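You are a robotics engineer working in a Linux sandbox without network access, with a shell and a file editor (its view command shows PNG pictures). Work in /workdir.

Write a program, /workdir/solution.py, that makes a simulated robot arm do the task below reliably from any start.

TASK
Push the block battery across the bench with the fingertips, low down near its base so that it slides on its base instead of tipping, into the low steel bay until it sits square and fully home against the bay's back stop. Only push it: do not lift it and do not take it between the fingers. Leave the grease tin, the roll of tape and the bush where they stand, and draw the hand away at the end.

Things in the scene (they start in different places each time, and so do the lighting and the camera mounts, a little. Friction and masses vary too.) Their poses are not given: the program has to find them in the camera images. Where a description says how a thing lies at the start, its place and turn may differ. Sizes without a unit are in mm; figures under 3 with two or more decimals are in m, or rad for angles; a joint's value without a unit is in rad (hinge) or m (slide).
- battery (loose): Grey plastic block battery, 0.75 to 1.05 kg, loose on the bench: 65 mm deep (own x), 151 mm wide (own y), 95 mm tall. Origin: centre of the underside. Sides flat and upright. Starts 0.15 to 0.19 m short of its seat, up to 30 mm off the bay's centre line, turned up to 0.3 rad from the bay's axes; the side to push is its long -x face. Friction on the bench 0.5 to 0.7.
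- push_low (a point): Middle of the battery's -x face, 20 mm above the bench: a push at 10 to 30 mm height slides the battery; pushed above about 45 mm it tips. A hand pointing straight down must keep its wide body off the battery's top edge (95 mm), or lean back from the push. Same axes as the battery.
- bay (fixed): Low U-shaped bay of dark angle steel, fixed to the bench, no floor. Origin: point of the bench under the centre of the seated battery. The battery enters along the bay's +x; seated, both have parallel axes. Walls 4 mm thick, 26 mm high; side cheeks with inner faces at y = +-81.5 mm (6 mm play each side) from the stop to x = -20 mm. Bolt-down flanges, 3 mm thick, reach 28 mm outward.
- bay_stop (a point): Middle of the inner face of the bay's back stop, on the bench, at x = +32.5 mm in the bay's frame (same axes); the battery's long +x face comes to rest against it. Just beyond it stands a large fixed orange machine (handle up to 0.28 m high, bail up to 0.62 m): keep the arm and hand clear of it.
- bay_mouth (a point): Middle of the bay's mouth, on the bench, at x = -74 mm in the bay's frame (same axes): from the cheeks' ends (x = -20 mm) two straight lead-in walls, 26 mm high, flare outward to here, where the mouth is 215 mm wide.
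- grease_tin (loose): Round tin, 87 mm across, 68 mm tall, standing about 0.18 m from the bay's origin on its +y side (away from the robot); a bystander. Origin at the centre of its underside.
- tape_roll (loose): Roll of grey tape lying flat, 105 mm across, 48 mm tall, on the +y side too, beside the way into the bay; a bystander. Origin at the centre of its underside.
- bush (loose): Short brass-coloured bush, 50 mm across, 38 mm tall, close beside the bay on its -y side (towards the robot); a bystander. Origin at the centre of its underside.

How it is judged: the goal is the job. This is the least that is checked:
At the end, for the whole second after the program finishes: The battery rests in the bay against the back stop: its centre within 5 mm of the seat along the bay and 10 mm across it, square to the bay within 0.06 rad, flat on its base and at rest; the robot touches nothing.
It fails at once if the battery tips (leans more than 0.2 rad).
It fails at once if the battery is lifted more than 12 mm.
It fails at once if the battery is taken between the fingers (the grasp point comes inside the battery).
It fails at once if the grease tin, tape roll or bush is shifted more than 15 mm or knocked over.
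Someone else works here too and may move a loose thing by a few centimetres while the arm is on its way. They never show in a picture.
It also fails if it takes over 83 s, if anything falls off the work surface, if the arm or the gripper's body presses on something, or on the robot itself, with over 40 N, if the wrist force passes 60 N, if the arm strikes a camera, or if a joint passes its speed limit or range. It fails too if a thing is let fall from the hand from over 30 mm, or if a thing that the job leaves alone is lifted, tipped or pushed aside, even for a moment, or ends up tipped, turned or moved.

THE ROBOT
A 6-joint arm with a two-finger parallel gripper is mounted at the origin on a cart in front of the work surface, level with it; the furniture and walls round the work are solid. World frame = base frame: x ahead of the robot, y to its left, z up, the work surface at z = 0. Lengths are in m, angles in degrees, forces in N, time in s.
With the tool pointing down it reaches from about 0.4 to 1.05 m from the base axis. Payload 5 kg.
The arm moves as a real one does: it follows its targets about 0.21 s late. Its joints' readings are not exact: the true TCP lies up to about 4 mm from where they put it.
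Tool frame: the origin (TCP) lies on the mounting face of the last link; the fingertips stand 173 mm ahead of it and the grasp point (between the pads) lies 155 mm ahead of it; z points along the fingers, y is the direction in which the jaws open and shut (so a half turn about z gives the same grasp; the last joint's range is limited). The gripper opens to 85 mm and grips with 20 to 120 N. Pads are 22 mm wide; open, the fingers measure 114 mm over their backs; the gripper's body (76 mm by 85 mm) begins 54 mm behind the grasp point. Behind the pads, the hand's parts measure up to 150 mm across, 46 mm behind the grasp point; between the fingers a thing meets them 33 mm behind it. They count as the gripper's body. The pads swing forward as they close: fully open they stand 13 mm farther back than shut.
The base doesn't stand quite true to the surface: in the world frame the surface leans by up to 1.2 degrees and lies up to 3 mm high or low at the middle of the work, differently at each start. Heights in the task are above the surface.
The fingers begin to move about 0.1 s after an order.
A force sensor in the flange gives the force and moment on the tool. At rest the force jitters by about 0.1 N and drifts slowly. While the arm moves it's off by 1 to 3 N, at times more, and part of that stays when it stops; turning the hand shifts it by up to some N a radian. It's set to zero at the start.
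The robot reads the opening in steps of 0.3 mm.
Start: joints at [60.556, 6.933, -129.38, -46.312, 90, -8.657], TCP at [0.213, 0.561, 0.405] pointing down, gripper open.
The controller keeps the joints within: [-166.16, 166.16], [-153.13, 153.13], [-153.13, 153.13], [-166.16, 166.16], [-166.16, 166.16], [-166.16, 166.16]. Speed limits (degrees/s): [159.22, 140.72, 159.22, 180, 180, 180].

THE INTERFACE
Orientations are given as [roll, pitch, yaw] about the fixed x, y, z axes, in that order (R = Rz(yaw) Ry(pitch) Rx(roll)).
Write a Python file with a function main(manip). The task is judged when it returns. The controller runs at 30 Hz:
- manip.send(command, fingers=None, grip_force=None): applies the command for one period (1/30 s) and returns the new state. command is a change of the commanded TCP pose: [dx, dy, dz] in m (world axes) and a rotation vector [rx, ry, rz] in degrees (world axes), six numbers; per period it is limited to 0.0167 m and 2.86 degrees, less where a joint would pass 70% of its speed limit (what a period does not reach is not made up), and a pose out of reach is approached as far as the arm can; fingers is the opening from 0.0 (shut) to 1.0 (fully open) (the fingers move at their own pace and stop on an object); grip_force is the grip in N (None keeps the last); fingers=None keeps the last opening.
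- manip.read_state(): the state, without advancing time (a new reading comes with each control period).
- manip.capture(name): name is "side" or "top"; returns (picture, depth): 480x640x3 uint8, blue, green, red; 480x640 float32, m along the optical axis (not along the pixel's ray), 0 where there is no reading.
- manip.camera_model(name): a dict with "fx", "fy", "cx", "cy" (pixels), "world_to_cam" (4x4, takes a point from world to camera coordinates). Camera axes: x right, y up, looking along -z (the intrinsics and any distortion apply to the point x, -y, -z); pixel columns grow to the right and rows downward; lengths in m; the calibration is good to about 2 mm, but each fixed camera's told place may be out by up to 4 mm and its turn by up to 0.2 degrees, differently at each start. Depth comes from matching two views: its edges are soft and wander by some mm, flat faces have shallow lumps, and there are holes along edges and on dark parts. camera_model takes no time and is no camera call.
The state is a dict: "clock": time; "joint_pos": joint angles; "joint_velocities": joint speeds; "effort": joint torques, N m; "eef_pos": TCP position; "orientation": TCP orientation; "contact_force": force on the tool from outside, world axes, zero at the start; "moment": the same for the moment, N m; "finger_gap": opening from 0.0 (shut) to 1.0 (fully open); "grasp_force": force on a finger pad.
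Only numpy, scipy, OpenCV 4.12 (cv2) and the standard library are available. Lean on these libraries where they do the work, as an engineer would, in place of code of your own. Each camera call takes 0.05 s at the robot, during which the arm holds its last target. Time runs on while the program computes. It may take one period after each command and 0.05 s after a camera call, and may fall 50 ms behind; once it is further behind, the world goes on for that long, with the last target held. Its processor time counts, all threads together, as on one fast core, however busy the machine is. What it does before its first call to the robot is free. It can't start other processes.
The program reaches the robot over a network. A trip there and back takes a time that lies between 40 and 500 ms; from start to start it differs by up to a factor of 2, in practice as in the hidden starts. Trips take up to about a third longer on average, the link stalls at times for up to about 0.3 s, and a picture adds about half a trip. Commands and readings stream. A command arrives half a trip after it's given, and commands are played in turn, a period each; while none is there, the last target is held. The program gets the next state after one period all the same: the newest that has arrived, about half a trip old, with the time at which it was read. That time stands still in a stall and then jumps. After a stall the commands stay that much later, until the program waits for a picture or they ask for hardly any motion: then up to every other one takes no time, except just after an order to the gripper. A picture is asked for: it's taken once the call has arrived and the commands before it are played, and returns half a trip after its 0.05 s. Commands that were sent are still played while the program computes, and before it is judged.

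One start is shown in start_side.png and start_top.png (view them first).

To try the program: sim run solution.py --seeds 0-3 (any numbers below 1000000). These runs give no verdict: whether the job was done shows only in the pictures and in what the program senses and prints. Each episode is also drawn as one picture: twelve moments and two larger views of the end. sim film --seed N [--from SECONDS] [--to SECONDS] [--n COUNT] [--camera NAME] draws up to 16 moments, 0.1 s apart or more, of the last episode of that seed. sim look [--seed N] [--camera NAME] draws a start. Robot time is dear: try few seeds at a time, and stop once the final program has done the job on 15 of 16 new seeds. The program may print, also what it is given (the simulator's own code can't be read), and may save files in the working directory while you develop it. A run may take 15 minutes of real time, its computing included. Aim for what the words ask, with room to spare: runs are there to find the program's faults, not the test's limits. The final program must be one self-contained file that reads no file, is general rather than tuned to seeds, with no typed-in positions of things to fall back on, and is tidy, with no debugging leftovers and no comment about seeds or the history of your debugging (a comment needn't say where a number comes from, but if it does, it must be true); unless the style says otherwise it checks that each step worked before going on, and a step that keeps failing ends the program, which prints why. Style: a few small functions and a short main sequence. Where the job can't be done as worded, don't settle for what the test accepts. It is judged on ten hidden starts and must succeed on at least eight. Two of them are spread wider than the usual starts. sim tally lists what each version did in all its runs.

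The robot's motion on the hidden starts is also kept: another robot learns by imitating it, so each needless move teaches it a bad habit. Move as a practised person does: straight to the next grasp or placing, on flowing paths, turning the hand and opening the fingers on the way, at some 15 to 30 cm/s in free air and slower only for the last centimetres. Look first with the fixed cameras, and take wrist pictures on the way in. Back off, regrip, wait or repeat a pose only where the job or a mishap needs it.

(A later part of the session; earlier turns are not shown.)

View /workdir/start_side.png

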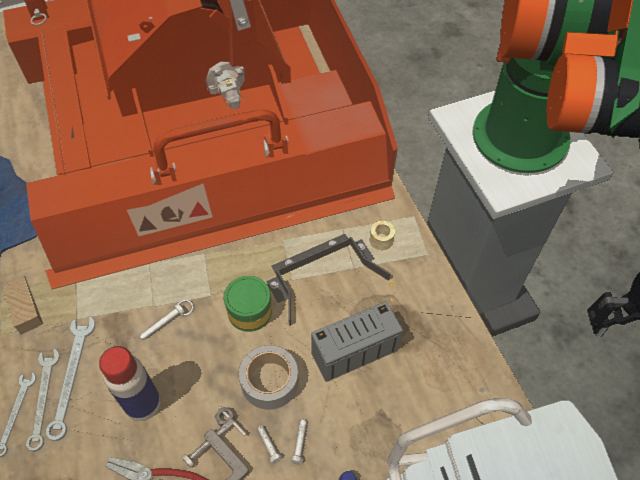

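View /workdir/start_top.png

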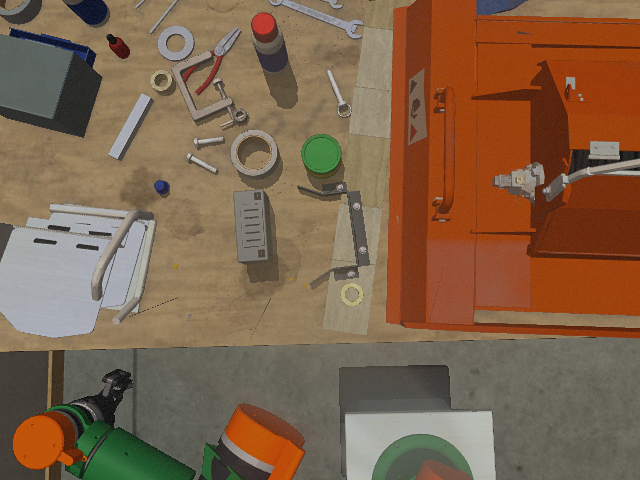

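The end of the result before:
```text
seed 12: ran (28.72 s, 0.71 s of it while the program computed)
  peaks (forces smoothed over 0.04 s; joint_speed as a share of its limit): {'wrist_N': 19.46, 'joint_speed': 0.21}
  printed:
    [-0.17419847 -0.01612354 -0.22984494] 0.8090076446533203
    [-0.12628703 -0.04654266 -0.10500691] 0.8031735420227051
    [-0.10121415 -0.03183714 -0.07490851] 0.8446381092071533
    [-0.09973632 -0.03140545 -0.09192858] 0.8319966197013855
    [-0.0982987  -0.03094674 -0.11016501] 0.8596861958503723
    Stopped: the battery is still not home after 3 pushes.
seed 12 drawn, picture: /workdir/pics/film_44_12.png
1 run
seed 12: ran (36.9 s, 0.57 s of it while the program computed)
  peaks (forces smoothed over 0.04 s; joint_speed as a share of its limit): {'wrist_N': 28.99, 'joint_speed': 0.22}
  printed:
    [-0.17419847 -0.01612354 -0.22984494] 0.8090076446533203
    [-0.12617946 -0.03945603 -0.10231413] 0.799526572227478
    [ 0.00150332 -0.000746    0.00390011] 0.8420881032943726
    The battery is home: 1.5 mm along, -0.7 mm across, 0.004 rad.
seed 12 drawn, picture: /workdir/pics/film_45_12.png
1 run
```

```bash
cd /workdir; sim run solution.py --seeds 500-507 | grep -v printed
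```

```text
seed 500: ran (13.51 s, 0.64 s of it while the program computed)
  peaks (forces smoothed over 0.04 s; joint_speed as a share of its limit): {'wrist_N': 25.37, 'joint_speed': 0.23}
    The battery is home: 0.4 mm along, 0.3 mm across, -0.001 rad.
seed 501: ran (13.27 s, 0.62 s of it while the program computed)
  peaks (forces smoothed over 0.04 s; joint_speed as a share of its limit): {'wrist_N': 26.17, 'joint_speed': 0.25}
    The battery is home: 0.6 mm along, 0.2 mm across, 0.003 rad.
seed 502: ran (12.99 s, 0.53 s of it while the program computed)
  peaks (forces smoothed over 0.04 s; joint_speed as a share of its limit): {'wrist_N': 23.82, 'joint_speed': 0.27}
    The battery is home: -1.2 mm along, -0.7 mm across, -0.003 rad.
seed 503: ran (12.89 s, 0.63 s of it while the program computed)
  peaks (forces smoothed over 0.04 s; joint_speed as a share of its limit): {'wrist_N': 26.59, 'joint_speed': 0.24}
    The battery is home: 1.5 mm along, -0.5 mm across, 0.003 rad.
seed 504: ran (13.47 s, 0.57 s of it while the program computed)
  peaks (forces smoothed over 0.04 s; joint_speed as a share of its limit): {'wrist_N': 24.67, 'joint_speed': 0.27}
    The battery is home: 0.1 mm along, 0.4 mm across, -0.005 rad.
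seed 505: ran (12.28 s, 0.66 s of it while the program computed)
  peaks (forces smoothed over 0.04 s; joint_speed as a share of its limit): {'wrist_N': 25.07, 'joint_speed': 0.24}
    The battery is home: 0.0 mm along, 0.4 mm across, -0.007 rad.
seed 506: ran (13.89 s, 0.53 s of it while the program computed)
  peaks (forces smoothed over 0.04 s; joint_speed as a share of its limit): {'wrist_N': 25.66, 'joint_speed': 0.22}
    The battery is home: 1.6 mm along, -0.2 mm across, 0.001 rad.
seed 507: ran (13.03 s, 0.65 s of it while the program computed)
  peaks (forces smoothed over 0.04 s; joint_speed as a share of its limit): {'wrist_N': 25.6, 'joint_speed': 0.22}
    The battery is home: 0.5 mm along, 0.4 mm across, 0.000 rad.
seed 500 drawn, picture: /workdir/pics/film_53_500.png
seed 501 drawn, picture: /workdir/pics/film_53_501.png
seed 502 drawn, picture: /workdir/pics/film_53_502.png
seed 503 drawn, picture: /workdir/pics/film_53_503.png
seed 504 drawn, picture: /workdir/pics/film_53_504.png
seed 505 drawn, picture: /workdir/pics/film_53_505.png
seed 506 drawn, picture: /workdir/pics/film_53_506.png
seed 507 drawn, picture: /workdir/pics/film_53_507.png
8 run
```

```bash
cd /workdir; sim run solution.py --seeds 508-515 | grep -v "printed\|drawn"; python3 - <<'E'
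import cv2,numpy as np,glob,subprocess
t=[]
for s in range(500,516):
    e=cv2.imread(glob.glob(f'pics/film_*_{s}.png')[0])[675:,:600]
    a=cv2.imread(subprocess.run(['sim','look','--seed',str(s),'--camera','top'],capture_output=True,text=True).stdout.split()[1])
    a=cv2.resize(a,(600,450),interpolation=cv2.INTER_AREA)
    b=cv2.resize(cv2.addWeighted(a,.4,e[:450],.6,0)[80:320,170:400],None,fx=2,fy=2,interpolation=cv2.INTER_CUBIC);cv2.putText(b,str(s),(5,25),0,.8,(0,0,255),2);t.append(b)
cv2.imwrite('v.png',np.vstack([np.hstack(t[k:k+4]) for k in range(0,16,4)]))
E
```

View /workdir/v.png

```text
seed 508: ran (12.42 s, 0.61 s of it while the program computed)
  peaks (forces smoothed over 0.04 s; joint_speed as a share of its limit): {'wrist_N': 23.37, 'joint_speed': 0.21}
    The battery is home: 0.2 mm along, -0.1 mm across, 0.001 rad.
seed 509: ran (12.15 s, 0.67 s of it while the program computed)
  peaks (forces smoothed over 0.04 s; joint_speed as a share of its limit): {'wrist_N': 27.15, 'joint_speed': 0.22}
    The battery is home: 0.4 mm along, 1.2 mm across, 0.005 rad.
seed 510: ran (12.74 s, 0.64 s of it while the program computed)
  peaks (forces smoothed over 0.04 s; joint_speed as a share of its limit): {'wrist_N': 22.77, 'joint_speed': 0.25}
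    The battery is home: 0.6 mm along, -0.7 mm across, -0.001 rad.
seed 511: ran (13.79 s, 0.65 s of it while the program computed)
  peaks (forces smoothed over 0.04 s; joint_speed as a share of its limit): {'wrist_N': 25.62, 'joint_speed': 0.26}
    The battery is home: 0.6 mm along, -0.7 mm across, -0.002 rad.
seed 512: ran (14.05 s, 0.64 s of it while the program computed)
  peaks (forces smoothed over 0.04 s; joint_speed as a share of its limit): {'wrist_N': 27.27, 'joint_speed': 0.22}
    The battery is home: 0.2 mm along, 0.2 mm across, -0.008 rad.
seed 513: ran (13.98 s, 0.58 s of it while the program computed)
  peaks (forces smoothed over 0.04 s; joint_speed as a share of its limit): {'wrist_N': 24.98, 'joint_speed': 0.22}
    The battery is home: 1.1 mm along, 0.1 mm across, 0.002 rad.
seed 514: ran (13.37 s, 0.58 s of it while the program computed)
  peaks (forces smoothed over 0.04 s; joint_speed as a share of its limit): {'wrist_N': 25.5, 'joint_speed': 0.22}
    The battery is home: 1.0 mm along, -0.5 mm across, 0.003 rad.
seed 515: ran (12.17 s, 0.58 s of it while the program computed)
  peaks (forces smoothed over 0.04 s; joint_speed as a share of its limit): {'wrist_N': 27.31, 'joint_speed': 0.25}
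    The battery is home: 0.6 mm along, -0.3 mm across, -0.009 rad.
8 run
```

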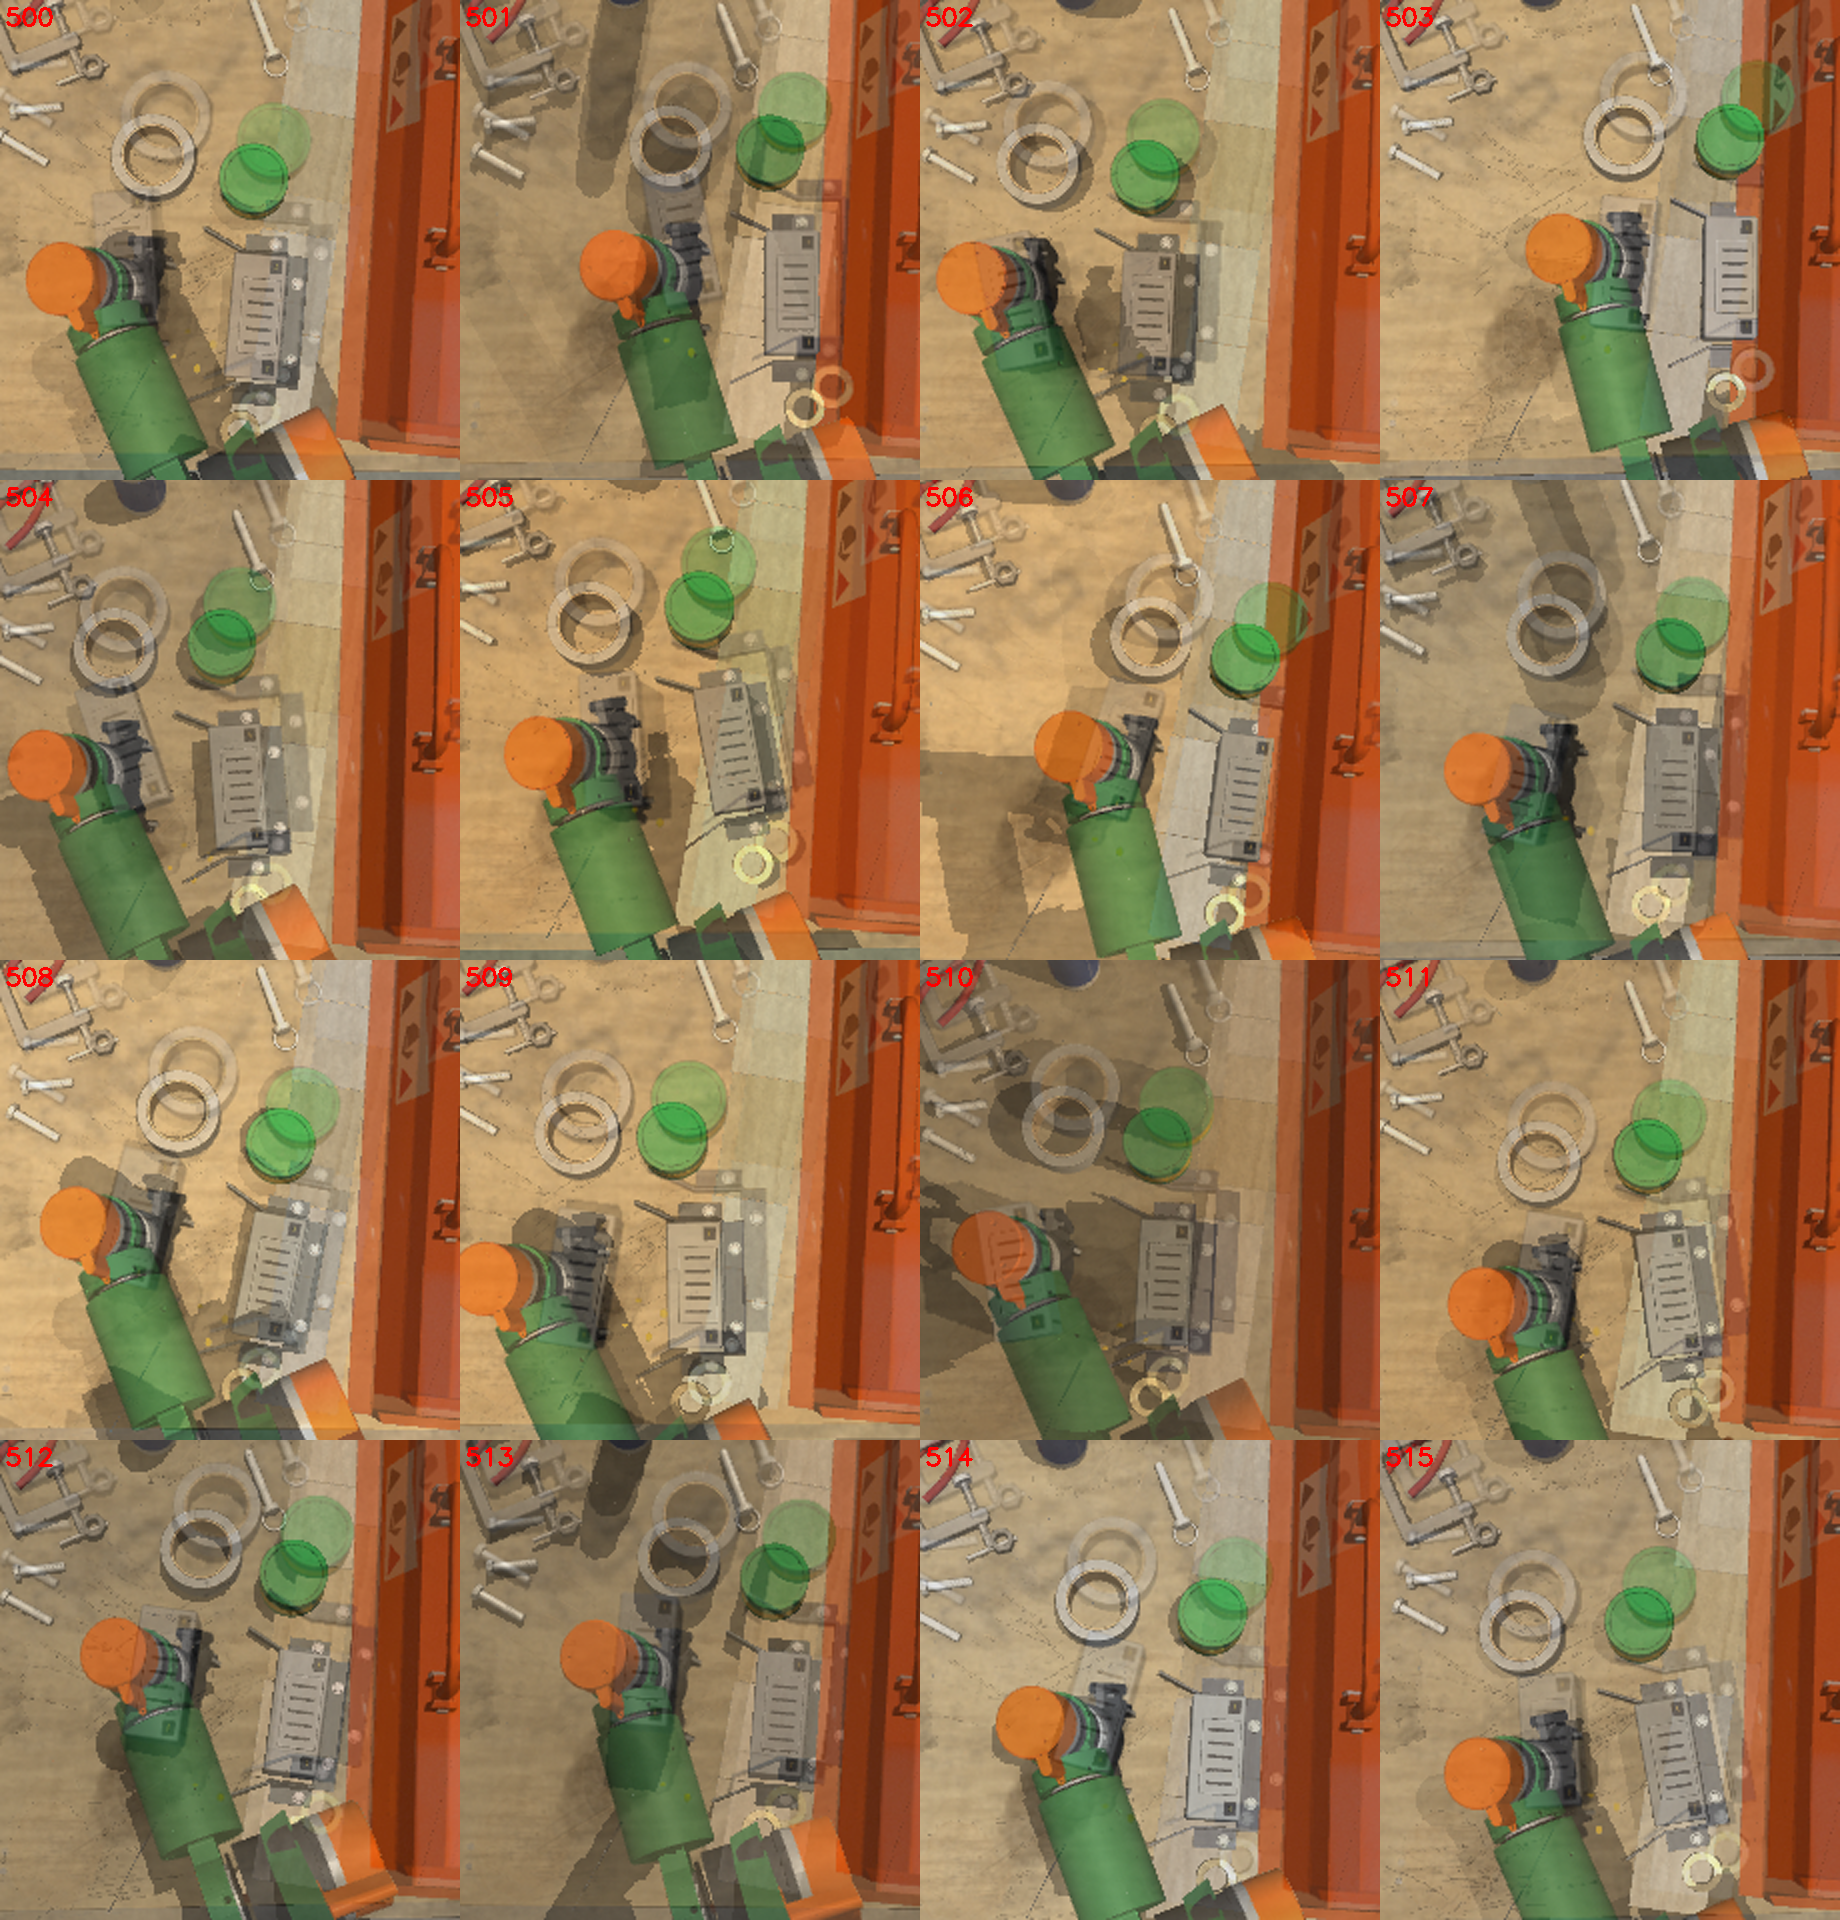

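```bash
cd /workdir; python3 - <<'E'
import cv2,numpy as np,glob
looks=sorted(glob.glob('pics/look_*'),key=lambda f:int(f[10:-4]))[-16:]
t=[];S=cv2.SIFT_create()
for s,l in zip(range(500,516),looks):
    e=cv2.imread(glob.glob(f'pics/film_*_{s}.png')[0])[675:1125,:600];a=cv2.imread(l)
    (k1,d1),(k2,d2)=S.detectAndCompute(a,None),S.detectAndCompute(e,None)
    m=[x for x,y in cv2.BFMatcher().knnMatch(d1,d2,k=2) if x.distance<.7*y.distance]
    H,_=cv2.findHomography(np.float32([k1[x.queryIdx].pt for x in m]),np.float32([k2[x.trainIdx].pt for x in m]),cv2.RANSAC,1.5)
    a=cv2.warpPerspective(a,H,(600,450))
    b=cv2.resize(cv2.addWeighted(a,.5,e,.5,0)[100:330,170:400],None,fx=2,fy=2,interpolation=cv2.INTER_CUBIC);cv2.putText(b,str(s),(5,25),0,.8,(0,0,255),2);t.append(b)
cv2.imwrite('v.png',np.vstack([np.hstack(t[k:k+4]) for k in range(0,16,4)]))
E
sim tally | tail -30; mkdir -p dev; mv f?.py both.py touch.py dbg.py percep.py grab.py view*.py v3.py tp*.py lg.py mom.py clr.py hid.py looks.txt data logs dev/; grep -n "DBG\|LOG\|open(\|seed" solution.py; ls
```

View /workdir/v.png

```text
versions 1-6: 26 runs
version 7, solution.py: 7 runs, on seeds 102,106,111,114,122-123,132; peak wrist force 28 N, highest fall 0 mm, largest shift of a thing to be left alone 0 mm
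version 8, f1.py: 1 runs, on seeds 126; peak wrist force 26 N, highest fall 0 mm, largest shift of a thing to be left alone 0 mm
version 9, f2.py: 1 runs, on seeds 104; peak wrist force 25 N, highest fall 0 mm, largest shift of a thing to be left alone 0 mm
version 10, f3.py: 1 runs, on seeds 105; peak wrist force 21 N, highest fall 0 mm, largest shift of a thing to be left alone 0 mm
version 11, f1.py: 2 runs, on seeds 9,111; peak wrist force 24 N, highest fall 0 mm, largest shift of a thing to be left alone 0 mm
version 12, solution.py: 1 runs, on seeds 122; peak wrist force 25 N, highest fall 0 mm, largest shift of a thing to be left alone 0 mm
version 13, f1.py: 2 runs, on seeds 9,106; peak wrist force 27 N, highest fall 0 mm, largest shift of a thing to be left alone 0 mm
version 14, f1.py: 1 runs, on seeds 12; peak wrist force 61 N, highest fall 0 mm, largest shift of a thing to be left alone 0 mm
version 15, f2.py: 1 runs, on seeds 12; peak wrist force 61 N, highest fall 0 mm, largest shift of a thing to be left alone 0 mm
version 16, f1.py: 1 runs, on seeds 12; peak wrist force 20 N, highest fall 0 mm, largest shift of a thing to be left alone 0 mm
version 17, f2.py: 1 runs, on seeds 12; peak wrist force 29 N, highest fall 0 mm, largest shift of a thing to be left alone 0 mm
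version 18, solution.py as it stands: 16 runs, on seeds 500-515; peak wrist force 27 N, highest fall 0 mm, largest shift of a thing to be left alone 0 mm
dev
pics
solution.py
start_side.png
start_top.png
v.png
```

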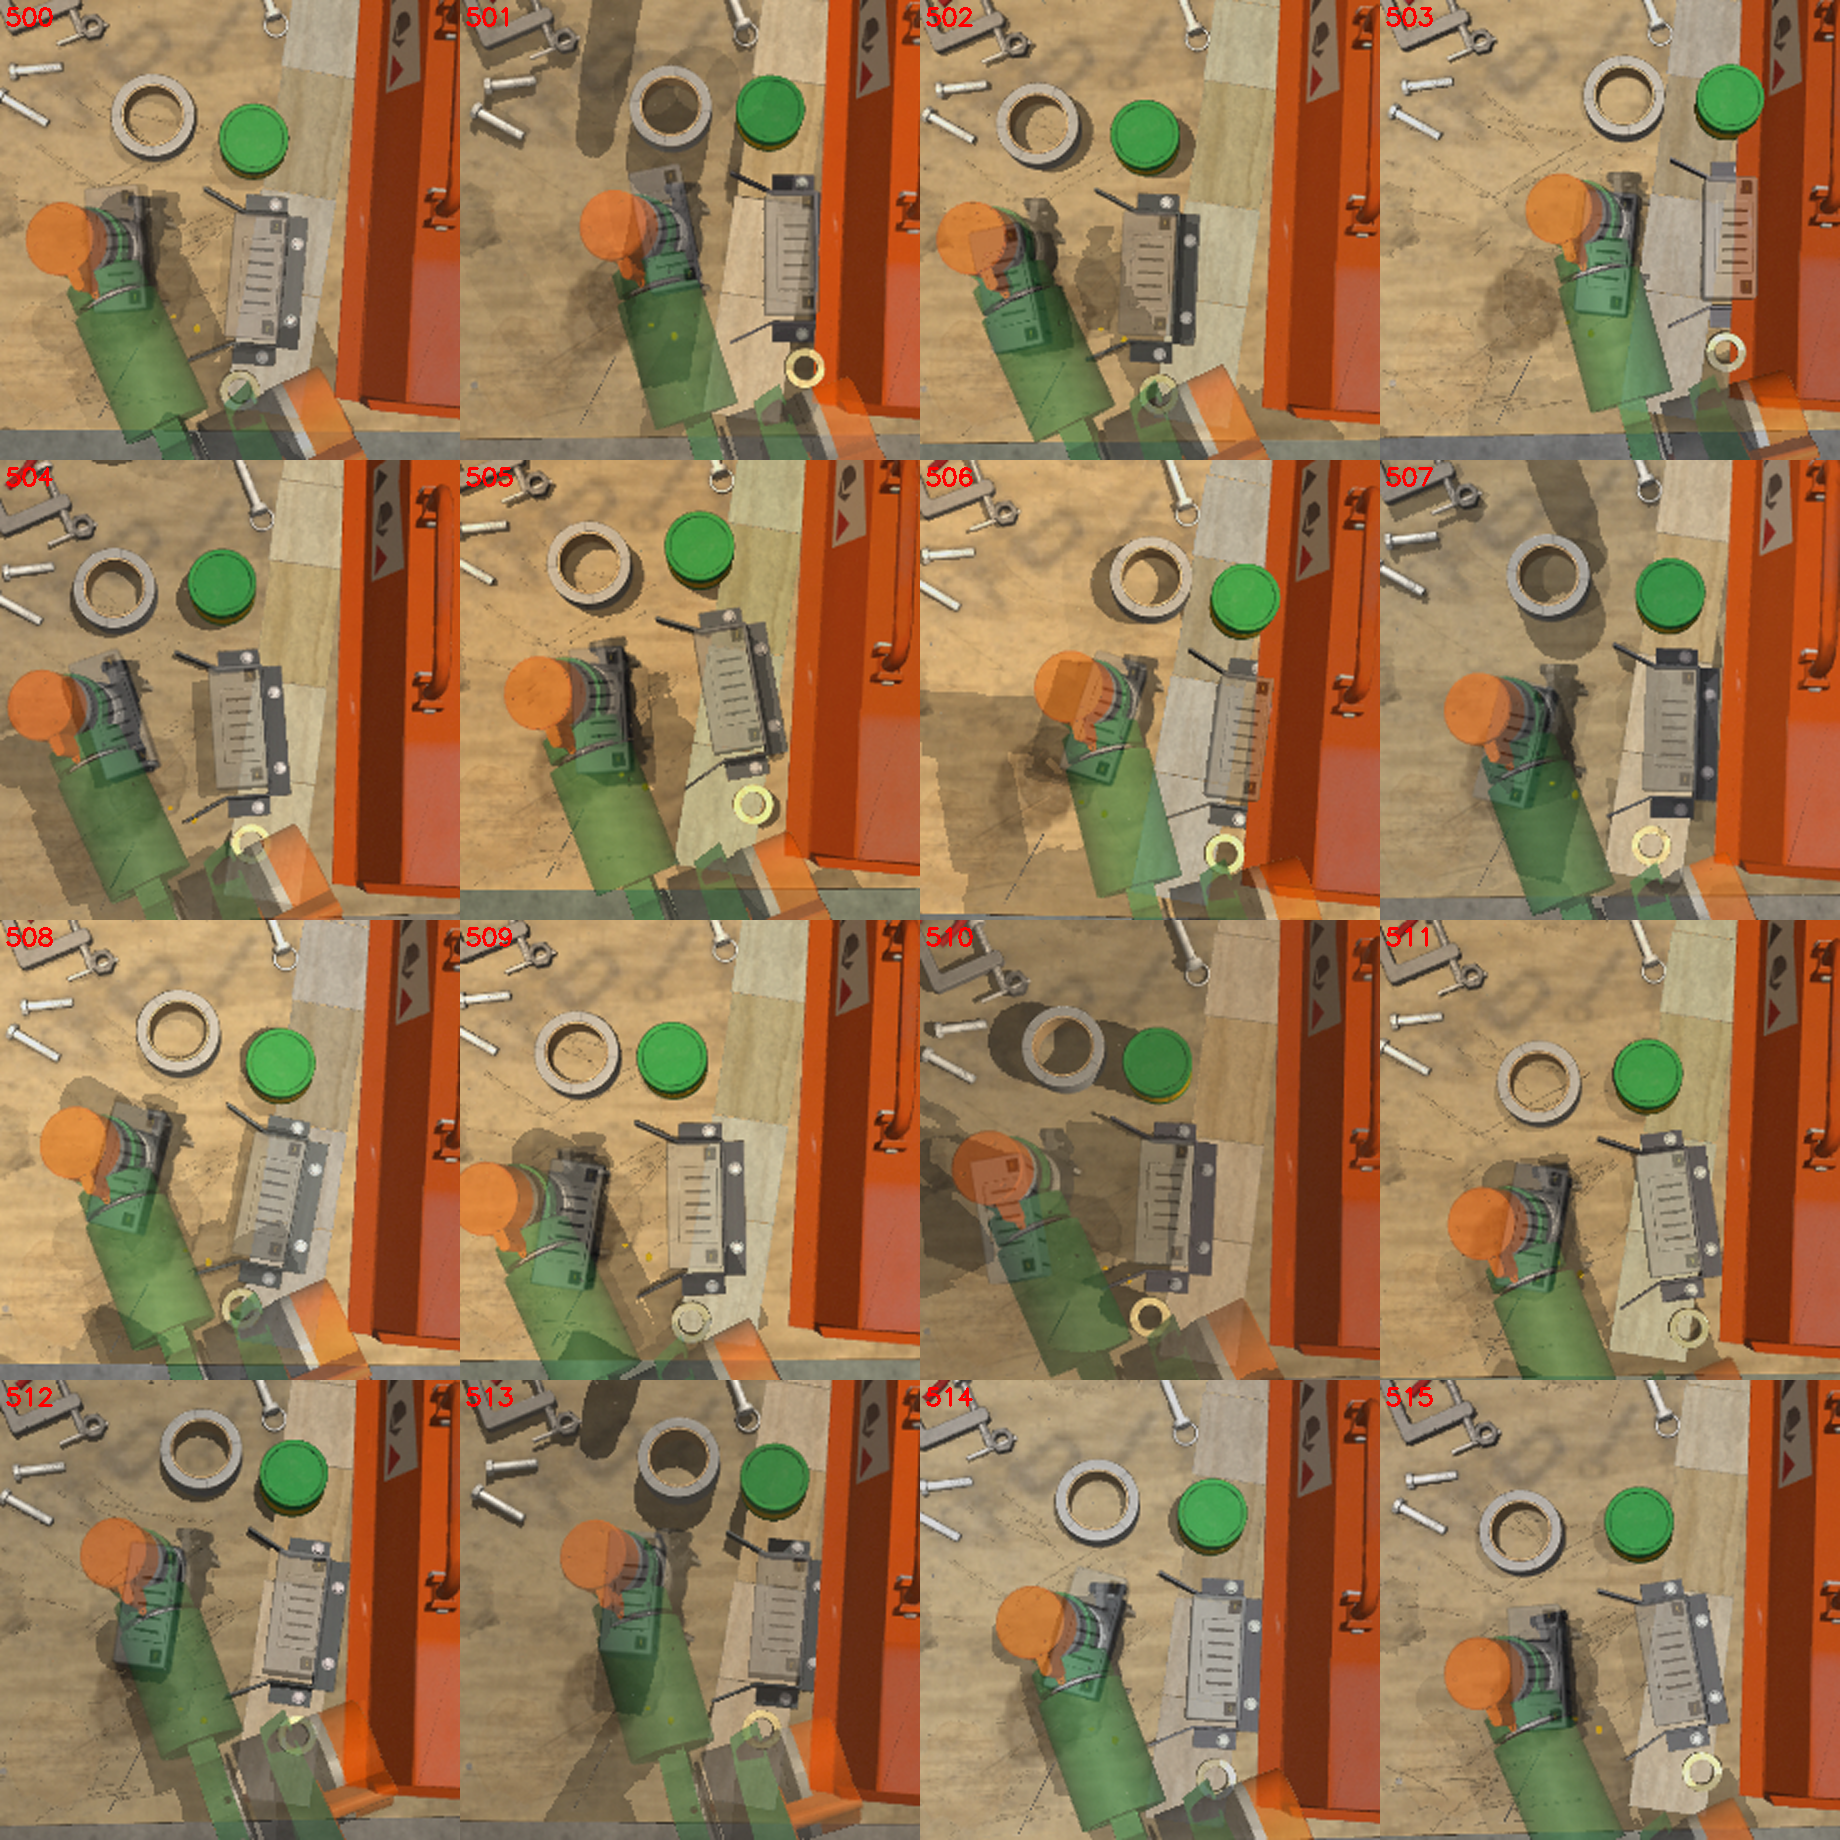

